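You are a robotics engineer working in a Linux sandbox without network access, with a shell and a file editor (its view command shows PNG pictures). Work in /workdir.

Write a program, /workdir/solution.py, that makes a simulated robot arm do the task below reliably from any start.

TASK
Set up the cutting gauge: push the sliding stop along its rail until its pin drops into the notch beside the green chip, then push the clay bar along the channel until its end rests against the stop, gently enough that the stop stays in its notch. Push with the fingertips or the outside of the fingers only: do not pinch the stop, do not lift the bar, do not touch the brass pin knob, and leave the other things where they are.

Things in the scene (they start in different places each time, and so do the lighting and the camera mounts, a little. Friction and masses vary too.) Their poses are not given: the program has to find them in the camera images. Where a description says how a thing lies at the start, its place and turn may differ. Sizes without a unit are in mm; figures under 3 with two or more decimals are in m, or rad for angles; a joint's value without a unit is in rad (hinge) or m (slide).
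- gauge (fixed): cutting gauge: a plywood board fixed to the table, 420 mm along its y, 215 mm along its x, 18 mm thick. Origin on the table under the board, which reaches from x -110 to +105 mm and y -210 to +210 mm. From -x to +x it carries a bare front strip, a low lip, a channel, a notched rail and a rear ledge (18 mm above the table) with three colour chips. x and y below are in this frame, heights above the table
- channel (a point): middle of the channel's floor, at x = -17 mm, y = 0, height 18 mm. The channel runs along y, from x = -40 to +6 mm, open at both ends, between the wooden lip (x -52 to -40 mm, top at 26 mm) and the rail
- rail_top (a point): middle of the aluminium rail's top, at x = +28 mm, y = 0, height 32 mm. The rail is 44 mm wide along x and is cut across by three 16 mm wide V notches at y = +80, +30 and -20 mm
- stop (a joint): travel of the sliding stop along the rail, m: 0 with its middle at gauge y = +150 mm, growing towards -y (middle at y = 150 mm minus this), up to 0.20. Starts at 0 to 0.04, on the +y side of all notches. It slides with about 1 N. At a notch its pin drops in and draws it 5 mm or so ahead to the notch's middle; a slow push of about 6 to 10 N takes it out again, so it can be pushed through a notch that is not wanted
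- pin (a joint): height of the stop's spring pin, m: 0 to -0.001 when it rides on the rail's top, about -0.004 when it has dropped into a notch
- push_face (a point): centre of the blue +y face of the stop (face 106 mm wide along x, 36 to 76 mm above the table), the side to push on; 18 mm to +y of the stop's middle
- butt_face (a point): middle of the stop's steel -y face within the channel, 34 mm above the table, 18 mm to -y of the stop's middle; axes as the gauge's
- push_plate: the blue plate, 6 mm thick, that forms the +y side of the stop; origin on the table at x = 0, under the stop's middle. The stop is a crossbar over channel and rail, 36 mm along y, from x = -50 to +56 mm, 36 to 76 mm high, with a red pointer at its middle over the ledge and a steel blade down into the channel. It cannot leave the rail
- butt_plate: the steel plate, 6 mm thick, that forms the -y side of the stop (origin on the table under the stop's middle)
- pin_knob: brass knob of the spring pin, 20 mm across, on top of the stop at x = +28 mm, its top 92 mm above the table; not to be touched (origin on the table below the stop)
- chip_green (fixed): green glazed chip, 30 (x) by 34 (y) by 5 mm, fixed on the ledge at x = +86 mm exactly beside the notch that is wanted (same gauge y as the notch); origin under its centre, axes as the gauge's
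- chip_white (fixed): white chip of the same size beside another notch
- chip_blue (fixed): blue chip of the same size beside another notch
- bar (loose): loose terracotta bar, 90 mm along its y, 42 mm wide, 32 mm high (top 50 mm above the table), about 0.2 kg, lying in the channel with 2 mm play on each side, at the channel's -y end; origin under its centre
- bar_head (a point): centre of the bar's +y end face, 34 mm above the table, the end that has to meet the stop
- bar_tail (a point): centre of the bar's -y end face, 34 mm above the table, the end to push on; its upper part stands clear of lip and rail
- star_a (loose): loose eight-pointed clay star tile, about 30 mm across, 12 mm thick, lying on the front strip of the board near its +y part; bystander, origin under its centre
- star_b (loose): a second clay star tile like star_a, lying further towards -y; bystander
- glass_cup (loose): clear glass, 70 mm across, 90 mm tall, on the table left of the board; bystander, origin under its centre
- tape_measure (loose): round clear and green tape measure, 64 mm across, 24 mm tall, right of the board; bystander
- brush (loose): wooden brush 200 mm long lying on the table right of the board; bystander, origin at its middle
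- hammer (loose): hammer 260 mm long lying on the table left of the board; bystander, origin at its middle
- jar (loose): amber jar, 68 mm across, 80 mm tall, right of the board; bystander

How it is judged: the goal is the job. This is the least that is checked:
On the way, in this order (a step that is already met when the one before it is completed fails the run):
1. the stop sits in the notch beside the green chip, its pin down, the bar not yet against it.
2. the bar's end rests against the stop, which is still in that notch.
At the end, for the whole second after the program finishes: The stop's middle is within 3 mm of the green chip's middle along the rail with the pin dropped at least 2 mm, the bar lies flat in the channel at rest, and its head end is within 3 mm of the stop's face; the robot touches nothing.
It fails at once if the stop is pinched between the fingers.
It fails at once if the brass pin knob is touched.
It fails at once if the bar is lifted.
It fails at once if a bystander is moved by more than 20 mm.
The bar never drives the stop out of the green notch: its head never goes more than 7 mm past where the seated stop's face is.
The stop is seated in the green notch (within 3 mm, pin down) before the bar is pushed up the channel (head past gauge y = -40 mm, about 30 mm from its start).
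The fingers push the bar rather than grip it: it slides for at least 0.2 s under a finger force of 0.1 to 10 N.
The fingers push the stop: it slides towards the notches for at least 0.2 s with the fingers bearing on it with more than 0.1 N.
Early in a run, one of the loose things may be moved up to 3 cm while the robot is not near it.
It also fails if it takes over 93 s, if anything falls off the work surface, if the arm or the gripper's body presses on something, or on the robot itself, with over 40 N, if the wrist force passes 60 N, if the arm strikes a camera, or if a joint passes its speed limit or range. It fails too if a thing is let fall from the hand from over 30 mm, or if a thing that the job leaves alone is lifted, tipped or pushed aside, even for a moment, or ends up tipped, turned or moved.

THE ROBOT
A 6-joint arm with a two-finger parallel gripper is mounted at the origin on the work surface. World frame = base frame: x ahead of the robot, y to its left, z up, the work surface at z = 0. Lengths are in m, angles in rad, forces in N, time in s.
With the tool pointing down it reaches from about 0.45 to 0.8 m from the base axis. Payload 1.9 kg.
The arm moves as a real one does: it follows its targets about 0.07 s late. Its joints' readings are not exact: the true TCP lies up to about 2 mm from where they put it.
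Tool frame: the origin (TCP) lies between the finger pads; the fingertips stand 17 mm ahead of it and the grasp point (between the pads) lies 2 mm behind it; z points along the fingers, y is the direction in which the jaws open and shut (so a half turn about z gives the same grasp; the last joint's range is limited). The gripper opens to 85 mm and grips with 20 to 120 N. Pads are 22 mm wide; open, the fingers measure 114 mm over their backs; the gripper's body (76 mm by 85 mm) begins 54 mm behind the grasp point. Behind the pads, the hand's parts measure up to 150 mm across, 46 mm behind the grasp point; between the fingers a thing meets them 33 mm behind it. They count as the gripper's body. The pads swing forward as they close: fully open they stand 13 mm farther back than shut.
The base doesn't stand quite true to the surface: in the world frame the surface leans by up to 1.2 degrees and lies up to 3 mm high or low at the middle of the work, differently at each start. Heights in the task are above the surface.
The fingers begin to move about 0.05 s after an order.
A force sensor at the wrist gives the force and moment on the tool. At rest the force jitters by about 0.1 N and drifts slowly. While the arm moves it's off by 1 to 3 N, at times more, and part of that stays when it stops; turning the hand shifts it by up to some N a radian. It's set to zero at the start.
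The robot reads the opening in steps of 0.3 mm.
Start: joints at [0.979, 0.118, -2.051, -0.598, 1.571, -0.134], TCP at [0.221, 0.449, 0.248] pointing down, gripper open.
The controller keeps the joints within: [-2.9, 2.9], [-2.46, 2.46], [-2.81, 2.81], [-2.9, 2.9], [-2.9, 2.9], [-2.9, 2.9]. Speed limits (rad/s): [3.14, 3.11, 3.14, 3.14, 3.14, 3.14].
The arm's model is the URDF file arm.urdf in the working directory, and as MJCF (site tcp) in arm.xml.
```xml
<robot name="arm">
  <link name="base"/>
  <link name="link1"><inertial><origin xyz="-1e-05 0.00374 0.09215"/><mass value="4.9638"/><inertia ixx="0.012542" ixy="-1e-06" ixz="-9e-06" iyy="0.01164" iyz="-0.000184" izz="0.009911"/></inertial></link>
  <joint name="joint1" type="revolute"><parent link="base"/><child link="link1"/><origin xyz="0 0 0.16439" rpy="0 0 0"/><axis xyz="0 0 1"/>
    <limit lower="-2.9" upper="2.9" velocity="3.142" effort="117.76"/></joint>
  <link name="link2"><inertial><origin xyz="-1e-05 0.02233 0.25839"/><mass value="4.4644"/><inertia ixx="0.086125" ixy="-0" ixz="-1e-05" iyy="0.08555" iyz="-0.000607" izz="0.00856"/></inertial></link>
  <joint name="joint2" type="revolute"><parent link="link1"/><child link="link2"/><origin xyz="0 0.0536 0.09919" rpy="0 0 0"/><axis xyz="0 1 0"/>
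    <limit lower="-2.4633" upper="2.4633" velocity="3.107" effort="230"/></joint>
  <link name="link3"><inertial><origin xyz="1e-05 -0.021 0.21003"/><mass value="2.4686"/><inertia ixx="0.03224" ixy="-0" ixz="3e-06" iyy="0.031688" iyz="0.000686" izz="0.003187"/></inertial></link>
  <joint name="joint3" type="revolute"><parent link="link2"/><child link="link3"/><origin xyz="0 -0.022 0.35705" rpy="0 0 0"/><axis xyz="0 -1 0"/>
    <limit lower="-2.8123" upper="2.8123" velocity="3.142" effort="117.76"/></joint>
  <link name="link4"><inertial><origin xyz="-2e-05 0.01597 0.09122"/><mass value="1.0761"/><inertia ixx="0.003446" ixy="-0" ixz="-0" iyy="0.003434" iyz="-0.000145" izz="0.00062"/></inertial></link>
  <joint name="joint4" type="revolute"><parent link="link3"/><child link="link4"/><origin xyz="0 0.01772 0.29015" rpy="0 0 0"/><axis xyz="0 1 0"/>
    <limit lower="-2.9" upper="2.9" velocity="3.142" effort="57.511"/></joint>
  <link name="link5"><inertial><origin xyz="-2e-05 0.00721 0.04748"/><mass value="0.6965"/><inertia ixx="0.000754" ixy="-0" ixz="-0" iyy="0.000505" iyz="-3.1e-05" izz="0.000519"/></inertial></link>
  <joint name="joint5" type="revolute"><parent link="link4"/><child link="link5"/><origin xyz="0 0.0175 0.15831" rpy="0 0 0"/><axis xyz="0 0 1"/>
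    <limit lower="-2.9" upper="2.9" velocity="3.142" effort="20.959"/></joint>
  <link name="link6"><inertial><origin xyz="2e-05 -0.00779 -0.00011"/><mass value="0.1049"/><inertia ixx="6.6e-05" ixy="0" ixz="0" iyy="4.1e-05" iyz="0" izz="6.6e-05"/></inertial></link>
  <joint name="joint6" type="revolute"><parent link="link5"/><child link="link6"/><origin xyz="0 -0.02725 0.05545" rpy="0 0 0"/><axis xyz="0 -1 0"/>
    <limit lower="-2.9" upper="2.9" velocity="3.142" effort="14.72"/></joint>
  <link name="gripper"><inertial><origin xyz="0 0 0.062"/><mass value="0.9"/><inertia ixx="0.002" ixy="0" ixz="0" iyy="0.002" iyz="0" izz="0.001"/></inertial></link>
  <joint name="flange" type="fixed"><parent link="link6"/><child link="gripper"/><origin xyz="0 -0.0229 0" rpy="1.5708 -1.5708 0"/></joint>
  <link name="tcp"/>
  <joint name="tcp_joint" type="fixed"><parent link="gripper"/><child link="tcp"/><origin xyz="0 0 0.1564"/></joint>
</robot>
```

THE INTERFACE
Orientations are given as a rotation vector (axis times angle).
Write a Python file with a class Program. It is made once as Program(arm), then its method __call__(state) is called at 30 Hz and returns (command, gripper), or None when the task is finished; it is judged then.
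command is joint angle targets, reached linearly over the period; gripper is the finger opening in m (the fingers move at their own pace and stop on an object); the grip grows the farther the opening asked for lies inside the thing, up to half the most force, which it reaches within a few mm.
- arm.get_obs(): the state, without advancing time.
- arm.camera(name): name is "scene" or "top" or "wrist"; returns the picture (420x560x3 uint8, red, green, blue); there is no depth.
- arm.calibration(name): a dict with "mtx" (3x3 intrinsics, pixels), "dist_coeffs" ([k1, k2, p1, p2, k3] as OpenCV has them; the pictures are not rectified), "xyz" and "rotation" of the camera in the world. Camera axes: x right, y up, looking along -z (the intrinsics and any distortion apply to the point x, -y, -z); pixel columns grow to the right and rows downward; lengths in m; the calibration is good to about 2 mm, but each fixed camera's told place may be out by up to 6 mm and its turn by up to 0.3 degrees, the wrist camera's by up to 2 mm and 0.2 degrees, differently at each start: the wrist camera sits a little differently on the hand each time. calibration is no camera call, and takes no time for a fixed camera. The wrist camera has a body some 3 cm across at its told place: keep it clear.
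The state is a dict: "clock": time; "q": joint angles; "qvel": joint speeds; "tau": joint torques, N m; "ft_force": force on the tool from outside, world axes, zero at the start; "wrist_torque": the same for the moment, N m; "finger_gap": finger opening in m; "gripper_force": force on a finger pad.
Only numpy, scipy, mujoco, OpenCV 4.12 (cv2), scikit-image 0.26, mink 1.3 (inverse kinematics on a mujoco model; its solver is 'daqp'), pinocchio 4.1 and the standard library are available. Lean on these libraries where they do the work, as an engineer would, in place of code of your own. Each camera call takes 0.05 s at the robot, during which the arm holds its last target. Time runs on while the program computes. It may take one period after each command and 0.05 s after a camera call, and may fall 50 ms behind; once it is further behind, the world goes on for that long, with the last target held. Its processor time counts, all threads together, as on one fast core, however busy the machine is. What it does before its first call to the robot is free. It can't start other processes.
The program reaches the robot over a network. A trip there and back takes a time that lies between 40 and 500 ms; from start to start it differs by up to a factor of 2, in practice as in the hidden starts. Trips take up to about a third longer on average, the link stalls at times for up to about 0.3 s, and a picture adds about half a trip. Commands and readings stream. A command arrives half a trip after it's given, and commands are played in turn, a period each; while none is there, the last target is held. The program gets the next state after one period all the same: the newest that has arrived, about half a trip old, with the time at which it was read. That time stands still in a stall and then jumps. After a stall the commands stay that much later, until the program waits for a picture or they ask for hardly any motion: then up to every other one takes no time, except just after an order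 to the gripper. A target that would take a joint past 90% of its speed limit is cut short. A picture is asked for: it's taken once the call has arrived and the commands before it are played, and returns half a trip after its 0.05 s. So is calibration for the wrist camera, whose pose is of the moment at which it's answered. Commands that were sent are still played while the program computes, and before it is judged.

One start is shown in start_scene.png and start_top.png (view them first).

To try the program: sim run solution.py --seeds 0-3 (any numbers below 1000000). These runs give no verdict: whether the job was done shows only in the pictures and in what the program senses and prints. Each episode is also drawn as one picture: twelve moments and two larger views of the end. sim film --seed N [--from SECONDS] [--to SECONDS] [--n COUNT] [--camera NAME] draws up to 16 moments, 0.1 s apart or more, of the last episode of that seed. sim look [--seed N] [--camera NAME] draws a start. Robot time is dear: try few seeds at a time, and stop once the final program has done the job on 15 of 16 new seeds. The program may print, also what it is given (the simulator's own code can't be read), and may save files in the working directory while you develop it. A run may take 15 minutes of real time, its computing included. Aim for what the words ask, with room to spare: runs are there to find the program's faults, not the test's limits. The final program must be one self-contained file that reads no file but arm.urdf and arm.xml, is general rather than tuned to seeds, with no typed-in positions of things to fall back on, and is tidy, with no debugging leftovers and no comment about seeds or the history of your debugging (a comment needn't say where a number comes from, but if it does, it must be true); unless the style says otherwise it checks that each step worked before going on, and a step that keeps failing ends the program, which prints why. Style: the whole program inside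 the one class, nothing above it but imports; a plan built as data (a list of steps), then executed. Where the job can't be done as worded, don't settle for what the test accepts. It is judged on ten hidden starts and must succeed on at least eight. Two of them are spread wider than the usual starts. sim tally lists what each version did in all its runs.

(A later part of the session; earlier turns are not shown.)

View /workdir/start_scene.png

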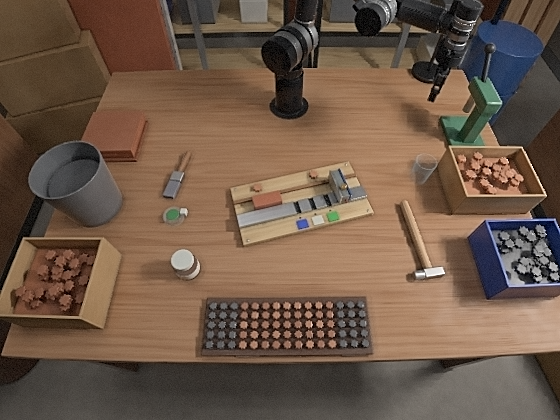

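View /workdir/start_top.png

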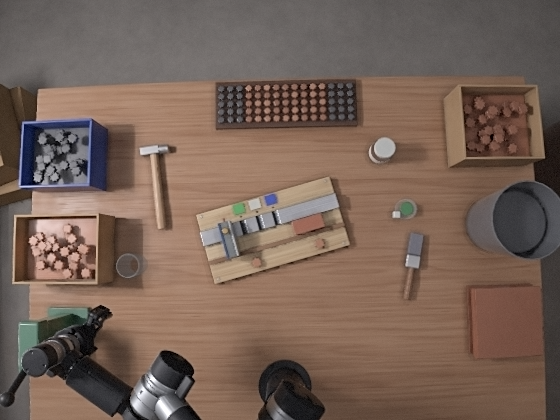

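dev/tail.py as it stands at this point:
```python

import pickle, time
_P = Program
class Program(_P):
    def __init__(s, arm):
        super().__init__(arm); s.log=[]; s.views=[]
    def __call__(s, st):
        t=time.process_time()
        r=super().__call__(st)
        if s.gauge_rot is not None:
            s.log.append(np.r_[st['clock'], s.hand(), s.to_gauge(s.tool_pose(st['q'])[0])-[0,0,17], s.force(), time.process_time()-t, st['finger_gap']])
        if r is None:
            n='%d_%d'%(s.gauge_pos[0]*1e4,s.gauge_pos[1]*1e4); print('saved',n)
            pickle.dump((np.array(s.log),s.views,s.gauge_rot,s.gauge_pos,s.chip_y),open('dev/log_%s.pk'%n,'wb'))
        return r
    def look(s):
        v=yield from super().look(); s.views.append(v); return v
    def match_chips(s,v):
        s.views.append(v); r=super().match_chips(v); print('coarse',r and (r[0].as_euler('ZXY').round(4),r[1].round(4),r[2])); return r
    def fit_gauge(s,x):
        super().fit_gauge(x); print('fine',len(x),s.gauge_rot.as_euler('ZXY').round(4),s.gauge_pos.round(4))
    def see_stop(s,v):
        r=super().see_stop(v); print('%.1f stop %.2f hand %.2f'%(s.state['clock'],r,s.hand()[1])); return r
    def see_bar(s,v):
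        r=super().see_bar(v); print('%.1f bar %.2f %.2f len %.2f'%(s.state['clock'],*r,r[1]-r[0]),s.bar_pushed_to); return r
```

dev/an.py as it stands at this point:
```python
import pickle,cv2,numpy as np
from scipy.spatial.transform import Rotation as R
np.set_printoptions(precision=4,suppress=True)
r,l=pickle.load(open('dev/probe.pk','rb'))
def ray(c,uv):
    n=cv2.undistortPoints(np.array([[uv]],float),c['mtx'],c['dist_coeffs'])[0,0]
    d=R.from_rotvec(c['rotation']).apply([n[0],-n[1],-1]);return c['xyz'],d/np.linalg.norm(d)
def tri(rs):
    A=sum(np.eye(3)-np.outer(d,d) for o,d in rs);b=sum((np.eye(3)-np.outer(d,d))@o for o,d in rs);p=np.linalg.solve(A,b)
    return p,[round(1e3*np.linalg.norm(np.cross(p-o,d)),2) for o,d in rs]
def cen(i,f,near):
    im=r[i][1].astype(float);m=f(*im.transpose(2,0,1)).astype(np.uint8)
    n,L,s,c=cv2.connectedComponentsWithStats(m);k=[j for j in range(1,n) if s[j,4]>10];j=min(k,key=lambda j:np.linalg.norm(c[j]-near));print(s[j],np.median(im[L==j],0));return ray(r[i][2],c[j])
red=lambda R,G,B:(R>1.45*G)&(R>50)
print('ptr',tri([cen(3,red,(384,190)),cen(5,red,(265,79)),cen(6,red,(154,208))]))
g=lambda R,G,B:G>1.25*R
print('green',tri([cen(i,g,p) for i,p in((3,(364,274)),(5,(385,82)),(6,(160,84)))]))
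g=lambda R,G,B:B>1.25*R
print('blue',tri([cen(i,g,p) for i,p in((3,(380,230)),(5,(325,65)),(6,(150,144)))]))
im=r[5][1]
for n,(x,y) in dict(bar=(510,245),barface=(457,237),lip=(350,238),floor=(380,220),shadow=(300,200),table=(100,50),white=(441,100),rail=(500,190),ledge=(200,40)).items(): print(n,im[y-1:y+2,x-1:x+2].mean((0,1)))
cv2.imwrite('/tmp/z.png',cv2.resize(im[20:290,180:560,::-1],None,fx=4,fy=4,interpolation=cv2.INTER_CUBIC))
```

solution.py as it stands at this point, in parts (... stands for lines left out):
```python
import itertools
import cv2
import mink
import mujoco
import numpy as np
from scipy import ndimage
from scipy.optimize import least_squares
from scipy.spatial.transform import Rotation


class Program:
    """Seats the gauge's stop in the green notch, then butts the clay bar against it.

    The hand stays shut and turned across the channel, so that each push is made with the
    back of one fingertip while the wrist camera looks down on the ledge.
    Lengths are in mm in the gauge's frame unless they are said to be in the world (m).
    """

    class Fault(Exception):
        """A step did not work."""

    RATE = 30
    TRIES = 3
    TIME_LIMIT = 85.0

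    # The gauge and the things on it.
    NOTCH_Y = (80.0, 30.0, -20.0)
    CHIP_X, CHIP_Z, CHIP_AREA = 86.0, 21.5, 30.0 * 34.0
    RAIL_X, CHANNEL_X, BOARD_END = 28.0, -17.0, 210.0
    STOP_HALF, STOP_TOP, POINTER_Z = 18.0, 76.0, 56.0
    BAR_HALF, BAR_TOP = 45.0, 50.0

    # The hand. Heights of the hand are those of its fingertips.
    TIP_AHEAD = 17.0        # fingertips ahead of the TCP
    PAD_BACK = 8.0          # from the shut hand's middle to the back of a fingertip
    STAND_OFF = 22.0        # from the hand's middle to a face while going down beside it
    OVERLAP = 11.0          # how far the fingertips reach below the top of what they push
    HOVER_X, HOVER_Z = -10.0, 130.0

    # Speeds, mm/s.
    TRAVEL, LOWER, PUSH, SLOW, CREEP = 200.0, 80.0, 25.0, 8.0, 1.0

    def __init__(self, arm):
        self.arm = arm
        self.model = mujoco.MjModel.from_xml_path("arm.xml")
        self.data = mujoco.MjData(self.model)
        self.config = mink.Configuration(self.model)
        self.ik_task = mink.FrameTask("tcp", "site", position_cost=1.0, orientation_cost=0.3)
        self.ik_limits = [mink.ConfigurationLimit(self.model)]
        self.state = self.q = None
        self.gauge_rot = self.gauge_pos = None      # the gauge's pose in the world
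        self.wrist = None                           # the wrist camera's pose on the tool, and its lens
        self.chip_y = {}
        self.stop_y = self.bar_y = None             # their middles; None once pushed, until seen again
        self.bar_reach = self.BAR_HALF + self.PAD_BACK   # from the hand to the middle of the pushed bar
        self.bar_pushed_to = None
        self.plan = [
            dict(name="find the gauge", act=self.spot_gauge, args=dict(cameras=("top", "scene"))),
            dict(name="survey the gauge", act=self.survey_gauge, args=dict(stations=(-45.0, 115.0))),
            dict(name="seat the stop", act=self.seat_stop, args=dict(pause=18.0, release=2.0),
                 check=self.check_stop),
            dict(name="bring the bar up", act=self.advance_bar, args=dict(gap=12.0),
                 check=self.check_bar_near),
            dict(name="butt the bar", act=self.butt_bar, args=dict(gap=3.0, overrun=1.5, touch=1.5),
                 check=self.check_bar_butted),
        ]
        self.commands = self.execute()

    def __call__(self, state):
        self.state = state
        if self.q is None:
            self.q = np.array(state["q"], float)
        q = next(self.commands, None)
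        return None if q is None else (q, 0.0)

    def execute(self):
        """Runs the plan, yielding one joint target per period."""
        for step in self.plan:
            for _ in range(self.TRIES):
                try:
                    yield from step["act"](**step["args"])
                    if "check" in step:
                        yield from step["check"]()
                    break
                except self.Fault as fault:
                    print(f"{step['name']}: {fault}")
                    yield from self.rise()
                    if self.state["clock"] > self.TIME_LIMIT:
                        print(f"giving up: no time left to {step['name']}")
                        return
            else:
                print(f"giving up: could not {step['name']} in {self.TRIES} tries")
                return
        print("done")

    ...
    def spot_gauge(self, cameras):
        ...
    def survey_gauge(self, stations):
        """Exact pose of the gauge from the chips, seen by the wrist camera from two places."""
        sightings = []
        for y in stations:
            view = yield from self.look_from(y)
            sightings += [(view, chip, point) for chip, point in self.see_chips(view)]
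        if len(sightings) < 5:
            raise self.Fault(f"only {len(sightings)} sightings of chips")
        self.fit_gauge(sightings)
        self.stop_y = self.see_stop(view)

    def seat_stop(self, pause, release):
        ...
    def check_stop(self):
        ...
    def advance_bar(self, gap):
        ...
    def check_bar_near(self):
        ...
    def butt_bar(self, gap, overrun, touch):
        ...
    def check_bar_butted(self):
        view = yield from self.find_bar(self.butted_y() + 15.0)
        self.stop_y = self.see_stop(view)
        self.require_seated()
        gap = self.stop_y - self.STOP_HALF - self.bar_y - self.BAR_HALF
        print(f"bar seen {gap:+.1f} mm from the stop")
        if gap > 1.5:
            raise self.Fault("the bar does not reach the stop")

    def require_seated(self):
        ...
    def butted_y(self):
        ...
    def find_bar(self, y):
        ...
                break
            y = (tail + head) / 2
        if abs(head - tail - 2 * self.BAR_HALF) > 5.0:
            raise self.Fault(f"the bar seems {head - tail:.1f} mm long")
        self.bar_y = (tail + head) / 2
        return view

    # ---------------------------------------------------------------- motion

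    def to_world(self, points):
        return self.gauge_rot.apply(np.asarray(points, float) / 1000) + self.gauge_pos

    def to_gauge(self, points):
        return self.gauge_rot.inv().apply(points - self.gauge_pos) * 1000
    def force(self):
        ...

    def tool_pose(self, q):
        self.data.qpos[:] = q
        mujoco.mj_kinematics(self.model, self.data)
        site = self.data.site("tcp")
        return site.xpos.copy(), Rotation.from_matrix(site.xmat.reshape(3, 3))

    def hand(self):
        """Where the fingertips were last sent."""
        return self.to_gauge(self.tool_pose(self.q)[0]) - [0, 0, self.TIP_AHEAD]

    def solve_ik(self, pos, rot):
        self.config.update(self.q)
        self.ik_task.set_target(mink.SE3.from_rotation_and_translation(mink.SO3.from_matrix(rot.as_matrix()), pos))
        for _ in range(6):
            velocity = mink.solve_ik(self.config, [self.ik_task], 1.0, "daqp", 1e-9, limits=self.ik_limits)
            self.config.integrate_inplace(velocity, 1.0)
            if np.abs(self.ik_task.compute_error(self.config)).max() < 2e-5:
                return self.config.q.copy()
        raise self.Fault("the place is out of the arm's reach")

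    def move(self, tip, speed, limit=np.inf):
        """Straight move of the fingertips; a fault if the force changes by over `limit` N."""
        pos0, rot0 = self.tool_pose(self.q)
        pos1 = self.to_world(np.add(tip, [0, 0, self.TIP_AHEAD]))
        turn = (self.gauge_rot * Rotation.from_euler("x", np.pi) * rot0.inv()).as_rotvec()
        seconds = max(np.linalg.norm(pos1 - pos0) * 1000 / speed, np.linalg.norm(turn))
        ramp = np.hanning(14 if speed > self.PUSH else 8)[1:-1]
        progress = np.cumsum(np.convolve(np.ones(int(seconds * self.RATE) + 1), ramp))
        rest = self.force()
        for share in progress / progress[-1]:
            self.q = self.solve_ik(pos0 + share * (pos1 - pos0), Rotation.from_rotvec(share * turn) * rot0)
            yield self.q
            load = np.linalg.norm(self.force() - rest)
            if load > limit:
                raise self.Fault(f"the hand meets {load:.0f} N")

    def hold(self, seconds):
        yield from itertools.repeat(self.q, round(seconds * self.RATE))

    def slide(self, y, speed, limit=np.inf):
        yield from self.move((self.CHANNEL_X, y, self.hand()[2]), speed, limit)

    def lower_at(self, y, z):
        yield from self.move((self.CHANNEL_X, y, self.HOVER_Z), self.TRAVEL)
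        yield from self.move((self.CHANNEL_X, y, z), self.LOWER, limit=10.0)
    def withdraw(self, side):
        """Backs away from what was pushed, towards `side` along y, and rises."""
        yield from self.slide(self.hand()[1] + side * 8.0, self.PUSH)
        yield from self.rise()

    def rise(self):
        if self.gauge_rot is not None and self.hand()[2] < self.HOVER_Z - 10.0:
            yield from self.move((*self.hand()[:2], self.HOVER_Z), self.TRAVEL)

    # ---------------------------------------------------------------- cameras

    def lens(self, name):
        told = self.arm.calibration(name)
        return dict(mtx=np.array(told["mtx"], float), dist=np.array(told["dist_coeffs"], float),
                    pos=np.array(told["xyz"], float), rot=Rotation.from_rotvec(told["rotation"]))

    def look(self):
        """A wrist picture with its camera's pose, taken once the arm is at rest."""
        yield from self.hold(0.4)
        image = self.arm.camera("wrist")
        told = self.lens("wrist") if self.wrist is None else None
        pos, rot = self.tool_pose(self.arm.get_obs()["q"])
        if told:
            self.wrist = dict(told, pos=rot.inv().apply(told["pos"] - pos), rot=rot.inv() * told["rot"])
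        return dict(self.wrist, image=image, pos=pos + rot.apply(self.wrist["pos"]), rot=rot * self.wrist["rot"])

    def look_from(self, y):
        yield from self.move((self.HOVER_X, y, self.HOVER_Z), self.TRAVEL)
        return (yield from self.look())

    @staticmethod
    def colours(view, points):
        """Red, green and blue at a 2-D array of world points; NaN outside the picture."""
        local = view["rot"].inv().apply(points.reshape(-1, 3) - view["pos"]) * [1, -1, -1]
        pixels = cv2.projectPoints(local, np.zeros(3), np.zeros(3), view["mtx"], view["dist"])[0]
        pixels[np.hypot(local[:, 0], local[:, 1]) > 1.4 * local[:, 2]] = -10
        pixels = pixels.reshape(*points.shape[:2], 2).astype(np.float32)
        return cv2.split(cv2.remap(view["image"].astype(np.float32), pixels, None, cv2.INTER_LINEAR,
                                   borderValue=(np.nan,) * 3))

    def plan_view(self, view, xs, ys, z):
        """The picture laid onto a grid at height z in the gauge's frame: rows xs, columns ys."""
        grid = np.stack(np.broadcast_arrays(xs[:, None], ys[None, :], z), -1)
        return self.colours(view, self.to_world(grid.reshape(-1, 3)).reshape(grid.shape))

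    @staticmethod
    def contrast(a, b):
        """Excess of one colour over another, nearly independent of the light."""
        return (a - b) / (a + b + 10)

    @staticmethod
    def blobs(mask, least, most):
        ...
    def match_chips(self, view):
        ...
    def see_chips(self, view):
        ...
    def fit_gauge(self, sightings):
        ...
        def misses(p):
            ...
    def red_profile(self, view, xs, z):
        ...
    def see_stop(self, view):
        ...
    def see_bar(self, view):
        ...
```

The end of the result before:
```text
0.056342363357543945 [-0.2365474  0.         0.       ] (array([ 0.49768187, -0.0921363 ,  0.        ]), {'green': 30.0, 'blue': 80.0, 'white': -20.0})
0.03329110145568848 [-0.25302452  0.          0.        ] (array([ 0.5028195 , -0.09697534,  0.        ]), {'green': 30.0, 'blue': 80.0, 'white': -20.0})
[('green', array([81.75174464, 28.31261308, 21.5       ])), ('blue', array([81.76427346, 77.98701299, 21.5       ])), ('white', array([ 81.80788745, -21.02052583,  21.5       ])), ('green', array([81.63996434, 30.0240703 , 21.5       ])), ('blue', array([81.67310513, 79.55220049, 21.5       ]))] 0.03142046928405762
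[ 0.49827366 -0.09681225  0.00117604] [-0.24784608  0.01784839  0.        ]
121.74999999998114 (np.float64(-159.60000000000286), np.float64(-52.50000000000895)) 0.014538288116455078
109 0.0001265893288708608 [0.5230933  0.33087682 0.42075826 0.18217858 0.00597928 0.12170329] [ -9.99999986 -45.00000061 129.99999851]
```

```bash
cd /workdir; cat solution.py dev/tail.py > dev/dbg.py; sim run dev/dbg.py --seeds 3; python -c "import matplotlib; print('mpl')"
```

```text
seed 3: ran (40.52 s)
  peaks (forces smoothed over 0.04 s; joint_speed as a share of its limit): {'wrist_N': 8.49, 'joint_speed': 0.22}
  printed:
    coarse (array([0.0427, 0.    , 0.    ]), array([ 0.534 , -0.1076,  0.    ]), {'green': -20.0, 'blue': 80.0, 'white': 30.0})
    fine 6 [0.0435 0.0008 0.    ] [ 0.5355 -0.1045 -0.001 ]
    6.9 stop 123.95 hand 112.02
    15.3 stop -6.15 hand 24.00
    19.7 stop -19.70 hand 20.15
    stop seen +0.3 mm from the middle of the green notch
    21.7 bar -160.00 -70.70 len 89.30 None
    28.3 bar -134.60 -45.90 len 88.70 -148.0
    bar pushed to +0.1 mm past the expected contact
    38.6 bar -128.00 -35.70 len 92.30 -148.0
    38.6 stop -21.00 hand -68.00
    stop seen -1.0 mm from the middle of the green notch
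    bar seen -2.2 mm from the stop
    done
    saved 5354_-1044
seed 3 drawn, picture: /workdir/pics/film_2_3.png
1 run
Traceback (most recent call last):
  File "<string>", line 1, in <module>
    import matplotlib; print('mpl')
    ^^^^^^^^^^^^^^^^^
ModuleNotFoundError: No module named 'matplotlib'
```

```bash
cd /workdir; cat > dev/plot.py <<'E'
import sys,pickle,numpy as np,cv2
L,V,rot,pos,ch=pickle.load(open('dev/log_%s.pk'%sys.argv[1],'rb'))
np.set_printoptions(precision=2,suppress=True,linewidth=150)
if len(sys.argv)>2:
    for r in L[(L[:,0]>float(sys.argv[2]))&(L[:,0]<float(sys.argv[3]))][::int(sys.argv[4])]: print(r[[0,2,3,5,6,7,8,9]])
W=1680;im=np.full((500,W,3),255,np.uint8);t=L[:,0]/L[-1,0]*W
for k in range(-10,11,2): cv2.line(im,(0,250-k*22),(W,250-k*22),(220,)*3);cv2.putText(im,str(k),(0,250-k*22),0,.4,(0,0,0))
for k in range(0,int(L[-1,0]),2): cv2.putText(im,str(k),(int(k/L[-1,0]*W),495),0,.4,(0,0,0))
for y,c in((L[:,7]*22,(200,200,255)),(L[:,9]*22,(255,200,200)),(L[:,8]*22,(0,130,0)),(L[:,5],(0,0,0)),(L[:,6],(150,150,150))): cv2.polylines(im,[np.c_[t,250-y].astype(np.int32)],0,c)
I=[v['image'][...,::-1] for v in V[1:]][:9];I+=[I[0]*0]*(-len(I)%3)
cv2.imwrite('/tmp/z.png',np.vstack([im]+[np.hstack(I[i:i+3]) for i in range(0,len(I),3)]))
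E
python dev/plot.py 5354_-1044 32 37 3
```

View /tmp/z.png

View /workdir/pics/film_2_3.png

```text
[  32.03 -149.97   39.   -152.8    38.45    0.18   -0.49    0.06]
[  32.12 -149.18   39.   -152.1    38.72    0.08   -0.45    0.03]
[  32.21 -148.38   39.   -151.45   38.83   -0.05   -0.22   -0.1 ]
[  32.32 -147.59   39.   -150.61   38.91    0.17   -0.33   -0.21]
[  32.42 -146.79   39.   -149.93   38.95   -0.07   -0.47   -0.01]
[  32.52 -146.     39.   -149.26   38.98   -0.04   -0.41   -0.22]
[  32.63 -145.21   39.   -148.31   38.98    0.2    -0.39    0.  ]
[  32.73 -144.41   39.   -147.56   39.      0.21   -0.87   -0.28]
[  32.78 -143.82   39.   -147.21   39.02    0.     -0.85   -0.12]
[  32.92 -143.75   39.   -146.15   39.01    0.06   -1.04   -0.14]
[  33.02 -143.7    39.   -145.27   39.01    0.03   -0.8    -0.16]
[  33.12 -143.6    39.   -144.52   39.01    0.02   -0.82   -0.  ]
[  33.2  -143.5    39.   -143.93   39.01   -0.08   -0.83   -0.27]
[  33.33 -143.4    39.   -143.67   39.01    0.14   -0.85   -0.28]
[  33.42 -143.3    39.   -143.68   39.02    0.1    -0.88   -0.15]
[  33.52 -143.2    39.   -143.68   39.03    0.04   -0.83   -0.26]
[  33.62 -143.1    39.   -143.66   39.01    0.32   -0.88   -0.16]
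[  33.73 -143.01   39.   -143.49   38.96    0.12   -0.97    0.35]
[  33.83 -142.91   39.   -143.27   38.96    0.06   -0.98    0.42]
[  33.93 -142.81   39.   -143.09   39.04    0.05   -0.76   -0.31]
[  34.   -142.71   39.   -142.97   39.02    0.21   -0.96   -0.09]
[  34.12 -142.61   39.   -142.9    39.01    0.19   -1.01    0.01]
[  34.23 -142.51   39.   -142.83   39.      0.12   -0.98   -0.  ]
[  34.33 -142.41   39.   -142.76   39.02    0.34   -0.97   -0.27]
[  34.42 -142.31   39.   -142.68   39.     -0.01   -0.94    0.1 ]
[  34.52 -142.21   39.   -142.6    38.99    0.23   -0.93    0.24]
[  34.6  -142.11   39.   -142.53   38.97    0.21   -1.03    0.29]
[  34.73 -142.01   39.   -142.41   38.98    0.08   -1.12    0.1 ]
[  34.77 -141.91   39.   -142.36   39.03    0.05   -0.91   -0.3 ]
[  34.92 -141.81   39.   -142.14   39.02    0.17   -0.88   -0.15]
[  35.02 -141.72   39.   -142.07   39.01    0.28   -1.     -0.08]
[  35.1  -141.62   39.   -141.97   38.99   -0.01   -1.03    0.06]
[  35.21 -141.52   39.   -141.89   39.02    0.15   -1.09   -0.24]
[  35.33 -141.42   39.   -141.79   39.01    0.09   -1.06    0.07]
[  35.42 -141.32   39.   -141.7    38.99    0.14   -1.03    0.19]
[  35.52 -141.22   39.   -141.63   38.97    0.02   -1.02    0.34]
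[  35.62 -141.12   39.   -141.54   38.95    0.1    -1.16    0.45]
[  35.73 -141.02   39.   -141.39   39.05    0.38   -1.13   -0.13]
[  35.8  -140.92   39.   -141.32   39.04    0.17   -1.58   -0.32]
[  35.92 -140.82   39.   -141.28   39.02    0.12   -1.86   -0.14]
[  36.02 -140.72   39.   -141.25   39.05   -0.18   -2.12   -0.44]
[  36.13 -140.7    39.   -141.18   39.04   -0.13   -2.81   -0.48]
[  36.23 -141.9    39.   -141.13   39.03   -0.32   -3.27   -0.41]
[  36.31 -144.26   39.   -141.08   39.02   -0.45   -3.54   -0.46]
[  36.42 -146.66   39.   -141.02   39.01   -0.58   -4.22   -0.28]
[  36.51 -148.43   39.   -141.     39.     -0.66   -4.38   -0.23]
[  36.62 -148.66   39.06 -141.     39.     -0.7    -4.35   -0.19]
[  36.72 -148.65   41.43 -141.55   39.59   -0.09    0.26    0.21]
[  36.82 -148.66   51.18 -144.15   40.67   -0.     -0.14    0.07]
[  36.9  -148.66   68.31 -146.63   41.18   -0.02   -0.5     0.28]
[  36.95 -148.66   87.75 -147.43   40.93    0.31   -0.33   -0.11]
[  36.95 -148.66  106.92 -147.43   40.93    0.31   -0.33   -0.11]
```

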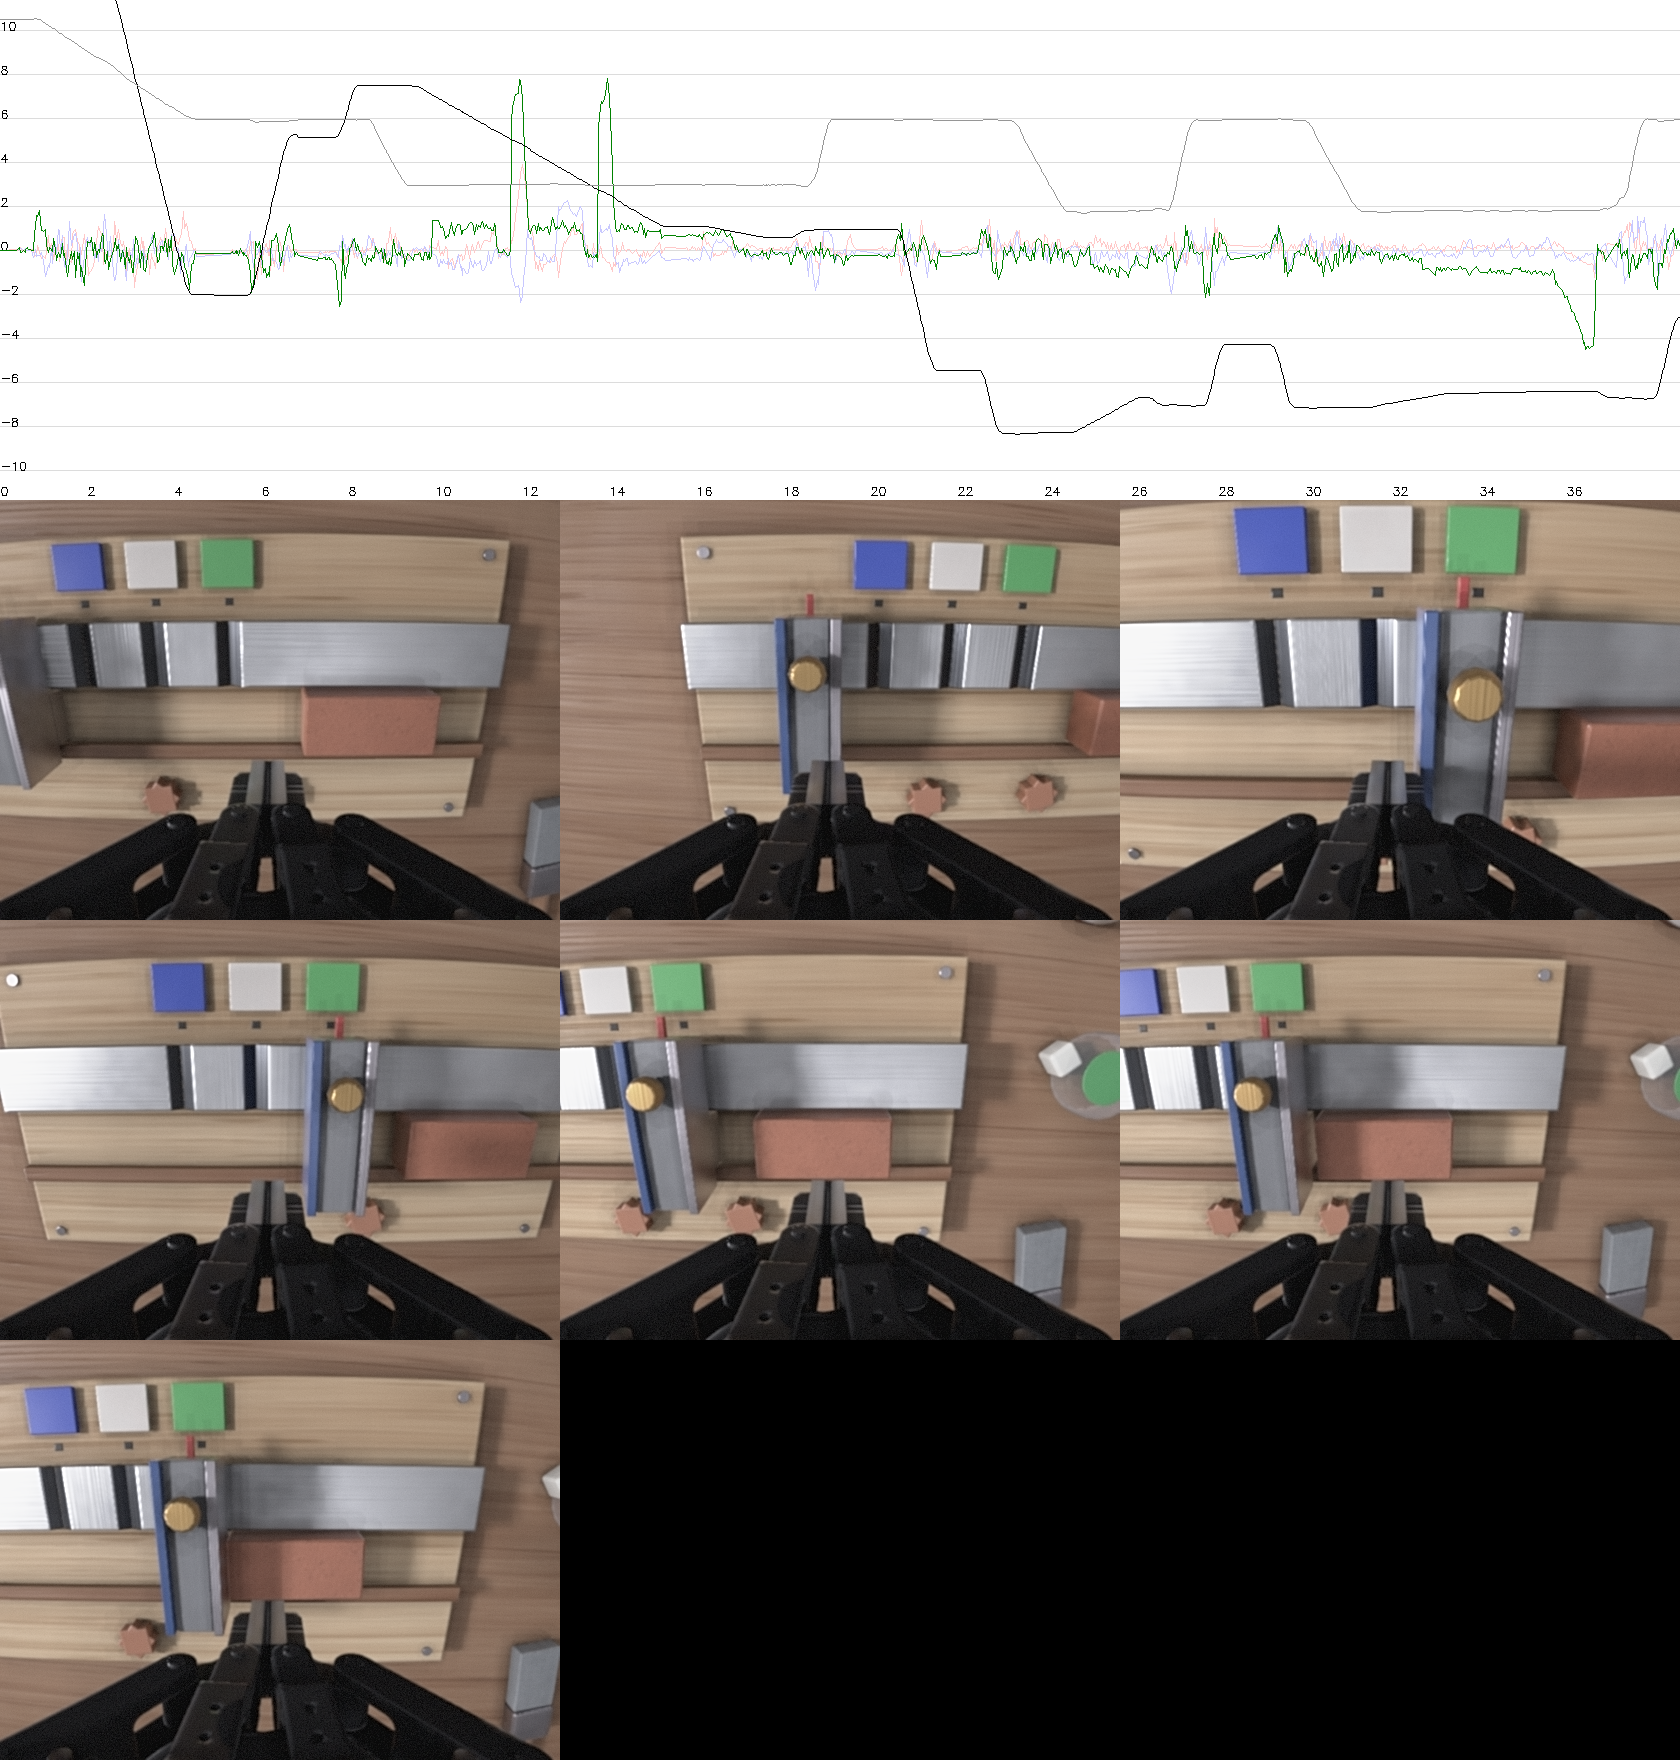

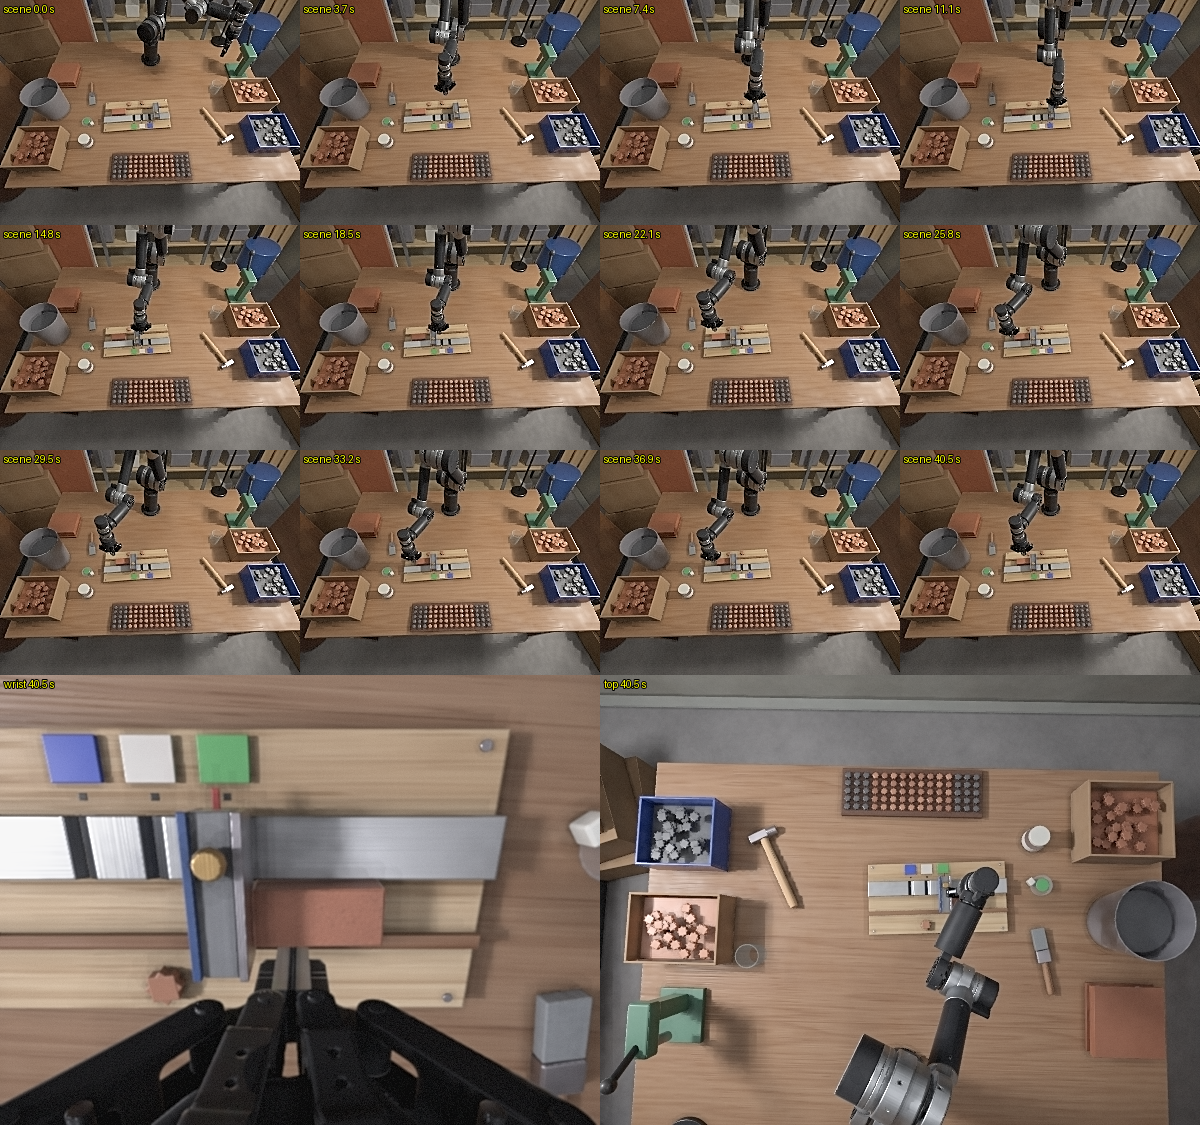

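```bash
cd /workdir; cat > dev/ptr.py <<'E'
import sys,pickle,numpy as np
sys.path.insert(0,'.')
from solution import *
for n in sys.argv[1:]:
    L,V,rot,pos,ch=pickle.load(open(n,'rb'))
    P=Program(None);P.gauge_rot,P.gauge_pos,P.chip_y=rot,pos,ch
    for v in V[1:]:
        o=[]
        for z in (50,53,56,59):
            P.POINTER_Z=z
            try:o.append(round(float(P.see_stop(v)),2))
            except Exception as e:o.append(None)
        print(P.to_gauge(v['pos']).round(0),o,[(c,(P.to_gauge(p)[:2]-[86,ch[c]]).round(1).tolist()) for c,p in P.see_chips(v)])
E
python dev/ptr.py dev/log_5354_-1044.pk
```

```text
[ 64. -51. 273.] [None, None, None, None] [('green', [0.5, -0.1]), ('blue', [0.5, -0.1]), ('white', [0.5, 0.3])]
[ 64. 110. 273.] [124.35, 124.15, 123.95, 123.75] [('green', [-0.5, 0.1]), ('blue', [-0.5, -0.2]), ('white', [-0.3, 0.1])]
[ 59.  21. 207.] [-7.25, -6.7, -6.15, -5.6] [('green', [0.0, -0.3]), ('blue', [0.1, 0.2]), ('white', [0.0, -0.0])]
[ 66.  17. 272.] [-20.75, -20.25, -19.7, -19.2] [('green', [0.0, -0.0]), ('blue', [-0.0, 0.1]), ('white', [0.2, 0.1])]
[  65. -123.  272.] [-19.2, -20.6, -22.0, -23.4] [('green', [0.8, 0.2]), ('white', [0.7, 1.0])]
[ 66. -97. 272.] [-19.4, -20.5, -21.55, -22.55] [('green', [0.7, 0.1]), ('white', [0.7, 0.8])]
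[ 66. -70. 272.] [-19.65, -20.35, -21.0, -21.7] [('green', [0.5, 0.0]), ('blue', [0.5, 0.1]), ('white', [0.6, 0.5])]
```

```bash
cd /workdir; python - <<'E'
s=open('solution.py').read()
a=s.index('    """Seats the gauge'); b=s.index('    def __call__')
s=s[:a]+'''    """Seats the gauge's stop in the green notch, then butts the clay bar against it.

    The hand stays shut. It looks from above, turned across the channel, and pushes with the
    corner of one fingertip. Each thing is first pushed most of the way and looked at, which
    shows the offset between camera and fingertip, and then pushed home.
    Lengths are in mm in the gauge's frame unless they are said to be in the world (m).
    """

    class Fault(Exception):
        """A step did not work."""

    RATE = 30
    TRIES = 3
    TIME_LIMIT = 80.0       # s, after which no step is tried again

    # The gauge and the things on it.
    NOTCH_Y = (80.0, 30.0, -20.0)
    CHIP_X, CHIP_Z, CHIP_AREA = 86.0, 21.5, 30.0 * 34.0
    RAIL_X, CHANNEL_X, BOARD_END = 28.0, -17.0, 210.0
    POINTER_Z, BAR_TOP = 52.5, 50.0
    HALF = dict(stop=18.0, bar=45.0)            # half lengths along y
    PUSH_Z = dict(stop=62.0, bar=37.0)
    MOST_FORCE = dict(stop=25.0, bar=8.0)       # N

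    # The hand. "The tip" is the fingertip corner that pushes.
    TIP = np.array([0.011, -0.008, 0.017])      # in the tool frame, m
    LEAN, SKEW = np.radians([10.0, 6.0])        # put the tip ahead of the rest of the hand
    STAND_OFF = 10.0                            # from the tip to a face while going down beside it
    HOVER_X, HOVER_Z = 0.0, 130.0

    # Speeds, mm/s and rad/s.
    TRAVEL, LOWER, PUSH, SLOW, CREEP = 200.0, 80.0, 25.0, 10.0, 0.8
    TURN = 1.5

    def __init__(self, arm):
        self.arm = arm
        self.model = mujoco.MjModel.from_xml_path("arm.xml")
        self.data = mujoco.MjData(self.model)
        self.config = mink.Configuration(self.model)
        self.ik_task = mink.FrameTask("tcp", "site", position_cost=1.0, orientation_cost=0.3)
        self.ik_limits = [mink.ConfigurationLimit(self.model)]
        self.state = self.q = None
        self.gauge_rot = self.gauge_pos = None      # the gauge's pose in the world
        self.wrist = None                           # the wrist camera's pose on the tool, and its lens
        self.chip_y = {}
        self.seen = {}          # thing -> y of its middle, forgotten when it is pushed
        self.lead = {}          # (thing, heading) -> y of its middle minus y of the tip pushing it
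        self.heading = 0        # way of the current or last push along y: +1 or -1
        self.pushed_to = None   # y of the tip at the end of the last push
        self.felt_stop = False
        self.plan = [
            dict(name="find the gauge", act=self.spot_gauge, args=dict(cameras=("top", "scene"))),
            dict(name="survey the gauge", act=self.survey_gauge, args=dict(stations=(-35.0, 120.0))),
            dict(name="bring the stop up", act=self.advance, args=dict(thing="stop", short=15.0),
                 check=lambda: self.check_advanced("stop")),
            dict(name="seat the stop", act=self.seat_stop, args=dict(short=2.0),
                 check=self.check_seated),
            dict(name="bring the bar up", act=self.advance, args=dict(thing="bar", short=10.0),
                 check=lambda: self.check_advanced("bar")),
            dict(name="butt the bar", act=self.butt_bar, args=dict(short=2.5, overrun=1.5, touch=1.2),
                 check=self.check_butted),
        ]
        self.commands = self.execute()

'''+s[b:]
a=s.index('        self.stop_y = self.see_stop(view)\n\n    def seat_stop'); b=s.index('    # ---------------------------------------------------------------- motion')
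s=s[:a]+'''        self.seen["stop"] = self.see_stop(view)

    def advance(self, thing, short):
        """Pushes a thing to `short` before its goal, or half way if that is farther."""
        distance = yield from self.get_behind(thing)
        yield from self.push(thing, min(short, distance / 2), self.PUSH)
        yield from self.withdraw()

    def check_advanced(self, thing):
        yield from self.find(thing, self.pushed_to + self.lead[thing, self.heading])
        self.learn_lead(thing)

    def seat_stop(self, short):
        """Pushes the stop to `short` before the notch's middle; its pin draws it the rest of the way."""
        yield from self.get_behind("stop")
        yield from self.push("stop", short, self.SLOW)
        yield from self.hold(0.3)
        yield from self.withdraw()

    def check_seated(self):
        yield from self.find("stop", self.goal("stop"))
        if self.heading * (self.goal("stop") - self.seen["stop"]) > 4.0:
            self.learn_lead("stop")
        self.require_seated()

    def butt_bar(self, short, overrun, touch):
        """Pushes the bar to `short` before the stop, then creeps on until the force rises by `touch` N."""
        yield from self.get_behind("bar")
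        yield from self.push("bar", short, self.SLOW)
        forces, self.felt_stop = [], False
        for q in itertools.chain(self.push("bar", -overrun, self.CREEP), self.hold(0.6)):
            yield q
            forces.append(-self.force()[1])
            if len(forces) > self.RATE and np.mean(forces[-4:]) > np.median(forces[:self.RATE]) + touch:
                self.felt_stop = True
                break
        yield from self.withdraw()

    def check_butted(self):
        view = yield from self.find("bar", self.goal("bar") + 15.0)
        self.seen["stop"] = self.see_stop(view)
        self.require_seated()
        gap = self.seen["stop"] - self.seen["bar"] - sum(self.HALF.values())
        print(f"bar seen {gap:+.1f} mm from the stop")
        if gap > 1.5 or not self.felt_stop:
            self.learn_lead("bar")
            raise self.Fault("the bar was not both seen and felt to meet the stop")

    def require_seated(self):
        off = self.seen["stop"] - self.goal("stop")
        print(f"stop seen {off:+.1f} mm from the middle of the green notch")
        if abs(off) > 1.5:
            raise self.Fault("the stop is not seated")

    # ---------------------------------------------------------------- pushing

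    def goal(self, thing):
        """Where the thing's middle has to end."""
        return self.chip_y["green"] - (sum(self.HALF.values()) if thing == "bar" else 0.0)

    def find(self, thing, y):
        """Measures a thing, looking first from above y. Returns the view used."""
        view = yield from self.look_from(y)
        if thing == "stop":
            self.seen[thing] = self.see_stop(view)
            return view
        tail, head = self.see_bar(view)
        if not tail + 5.0 < self.to_gauge(view["pos"])[1] < head - 5.0:
            # Only from above the bar's top are both its end faces hidden.
            view = yield from self.look_from((tail + head) / 2)
            tail, head = self.see_bar(view)
        length = 2 * self.HALF[thing]
        if not length - 6.0 < head - tail < length + 20.0:
            raise self.Fault(f"the bar seems {head - tail:.1f} mm long")
        # The stop's steel face mirrors the bar, which can make the head seem farther on.
        self.seen[thing] = (tail + min(head, tail + length)) / 2
        return view

    def get_behind(self, thing):
        """Lowers the tip behind a thing. Returns how far the thing has to go."""
        if thing not in self.seen:
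            yield from self.find(thing, self.goal(thing) if thing == "stop" else -self.BOARD_END / 2)
        start = self.seen.pop(thing)
        self.heading = -1 if thing == "stop" and start > self.goal(thing) else 1
        lead = self.lead.setdefault((thing, self.heading), self.heading * self.HALF[thing])
        y = start - lead - self.heading * self.STAND_OFF
        stance = Rotation.from_euler("ZYZX", (self.heading * np.pi / 2, -self.LEAN, -self.SKEW, np.pi)[:3] if False else None)
        yield from self.move((self.CHANNEL_X, y, self.HOVER_Z), self.TRAVEL, stance=stance)
        yield from self.move((self.CHANNEL_X, y, self.PUSH_Z[thing]), self.LOWER, limit=10.0)
        return abs(self.goal(thing) - start)

    def push(self, thing, short, speed):
        y = self.goal(thing) - self.heading * short - self.lead[thing, self.heading]
        yield from self.move((self.CHANNEL_X, y, self.PUSH_Z[thing]), speed, limit=self.MOST_FORCE[thing])

    def withdraw(self):
        self.pushed_to = self.tip()[1]
        yield from self.back_off()

    def back_off(self):
        """If the tip is down, draws it back from what it pushes and raises it."""
        if self.heading and self.tip()[2] < self.HOVER_Z - 10.0:
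            yield from self.move(self.tip() - [0, self.heading * 5.0, 0], self.PUSH)
            yield from self.move((*self.tip()[:2], self.HOVER_Z), self.TRAVEL)

    def learn_lead(self, thing):
        """Notes how far ahead of the tip the thing was left by the last push."""
        lead = self.seen[thing] - self.pushed_to
        if abs(lead - self.heading * self.HALF[thing]) > 7.0:
            raise self.Fault(f"the {thing} is at y = {self.seen[thing]:.1f} mm, not where it was pushed")
        self.lead[thing, self.heading] = lead

'''+s[b:]
s=s.replace('''Rotation.from_euler("ZYZX", (self.heading * np.pi / 2, -self.LEAN, -self.SKEW, np.pi)[:3] if False else None)''','''Rotation.from_euler("ZYZ", (self.heading * np.pi / 2, -self.LEAN, -self.SKEW))''')
s=s.replace("yield from self.rise()\n                    if","yield from self.back_off()\n                    if")
a=s.index('    def hand(self)'); b=s.index('    def solve_ik')
s=s[:a]+'''    def tip(self):
        """Where the tip was last sent."""
        pos, rot = self.tool_pose(self.q)
        return self.to_gauge(pos + rot.apply(self.TIP))

'''+s[b:]
a=s.index('    def move(self'); b=s.index('        ramp = ')
s=s[:a]+'''    def move(self, tip, speed, stance=None, limit=np.inf):
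        """Straight move of the tip; a fault if the force changes by over `limit` N.

        `stance` is the hand's turn from pointing straight down with its x along the gauge's.
        """
        rot0 = self.tool_pose(self.q)[1]
        rot1 = rot0 if stance is None else self.gauge_rot * stance * Rotation.from_euler("x", np.pi)
        turn = (rot1 * rot0.inv()).as_rotvec()
        pos0, pos1 = self.to_world([self.tip(), tip])
        seconds = max(np.linalg.norm(pos1 - pos0) * 1000 / speed, np.linalg.norm(turn) / self.TURN)
'''+s[b:]
s=s.replace('''            self.q = self.solve_ik(pos0 + share * (pos1 - pos0), Rotation.from_rotvec(share * turn) * rot0)
''','''            rot = Rotation.from_rotvec(share * turn) * rot0
            self.q = self.solve_ik(pos0 + share * (pos1 - pos0) - rot.apply(self.TIP), rot)
''')
a=s.index('    def slide(self'); b=s.index('    # ---------------------------------------------------------------- cameras')
s=s[:a]+s[b:]
a=s.index('    def look(self'); b=s.index('    @staticmethod\n    def colours')
s=s[:a]+'''    def look_from(self, y):
        """A wrist picture with its camera's pose, taken at rest above the gauge at y."""
        yield from self.move((self.HOVER_X, y - 1000 * self.TIP[1], self.HOVER_Z), self.TRAVEL,
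                             stance=Rotation.identity())
        yield from self.hold(0.4)
        image = self.arm.camera("wrist")
        told = self.lens("wrist") if self.wrist is None else None
        pos, rot = self.tool_pose(self.arm.get_obs()["q"])
        if told:
            self.wrist = dict(told, pos=rot.inv().apply(told["pos"] - pos), rot=rot.inv() * told["rot"])
        return dict(self.wrist, image=image, pos=pos + rot.apply(self.wrist["pos"]), rot=rot * self.wrist["rot"])

'''+s[b:]
s=s.replace("stations=(-35.0, 120.0)","stations=(-45.0, 115.0)")
# a second try at a push must not swing the hand half a turn at once
s=s.replace('''        if thing not in self.seen:
''','''        if thing not in self.seen:
''')
open('solution.py','w').write(s)
t=open('dev/tail.py').read()
t=t.replace("s.hand()","s.tip()").replace("s.to_gauge(s.tool_pose(st['q'])[0])-[0,0,17]","(lambda p,r:s.to_gauge(p+r.apply(s.TIP)))(*s.tool_pose(st['q']))").replace("def look(s):","def look_from(s,y):").replace("super().look()","super().look_from(y)").replace("s.bar_pushed_to","s.pushed_to").replace("print('saved',n)","print('saved',n,s.lead,'maxq',np.round(s.mq,2))").replace("s.log=[];","s.log=[]; s.mq=0;").replace("        t=time.process_time()","        t=time.process_time(); s.mq=np.maximum(s.mq,np.abs(st['q']))")
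open('dev/tail.py','w').write(t)
E
cat solution.py dev/tail.py > dev/dbg.py; sim run dev/dbg.py --seeds 4
```

```text
seed 4: ran (51.4 s)
  peaks (forces smoothed over 0.04 s; joint_speed as a share of its limit): {'wrist_N': 3.59, 'joint_speed': 0.57}
  printed:
    coarse (array([-0.2597,  0.    ,  0.    ]), array([ 0.519 , -0.0246,  0.    ]), {'green': 80.0, 'blue': 30.0, 'white': -20.0})
    fine 6 [-0.255  -0.0011  0.    ] [ 5.239e-01 -2.830e-02 -3.000e-04]
    6.5 stop 113.30 hand 125.25
    14.0 stop 95.35 hand 103.00
    23.0 stop 79.80 hand 88.00
    stop seen -0.2 mm from the middle of the green notch
    25.2 bar -152.70 -62.70 len 90.00 99.6500006163216
    36.8 bar -37.70 52.50 len 90.20 -37.999999775467636
    49.5 bar -27.70 66.60 len 94.30 -27.239999677378137
    49.5 stop 81.45 hand 40.00
    stop seen +1.4 mm from the middle of the green notch
    bar seen +1.1 mm from the stop
    done
    saved 5238_-283 {('stop', -1): np.float64(-17.650000532376353), ('bar', 1): np.float64(45.29999977545784)} maxq [0.98 0.68 2.44 1.34 1.74 2.11]
seed 4 drawn, picture: /workdir/pics/film_3_4.png
1 run
```

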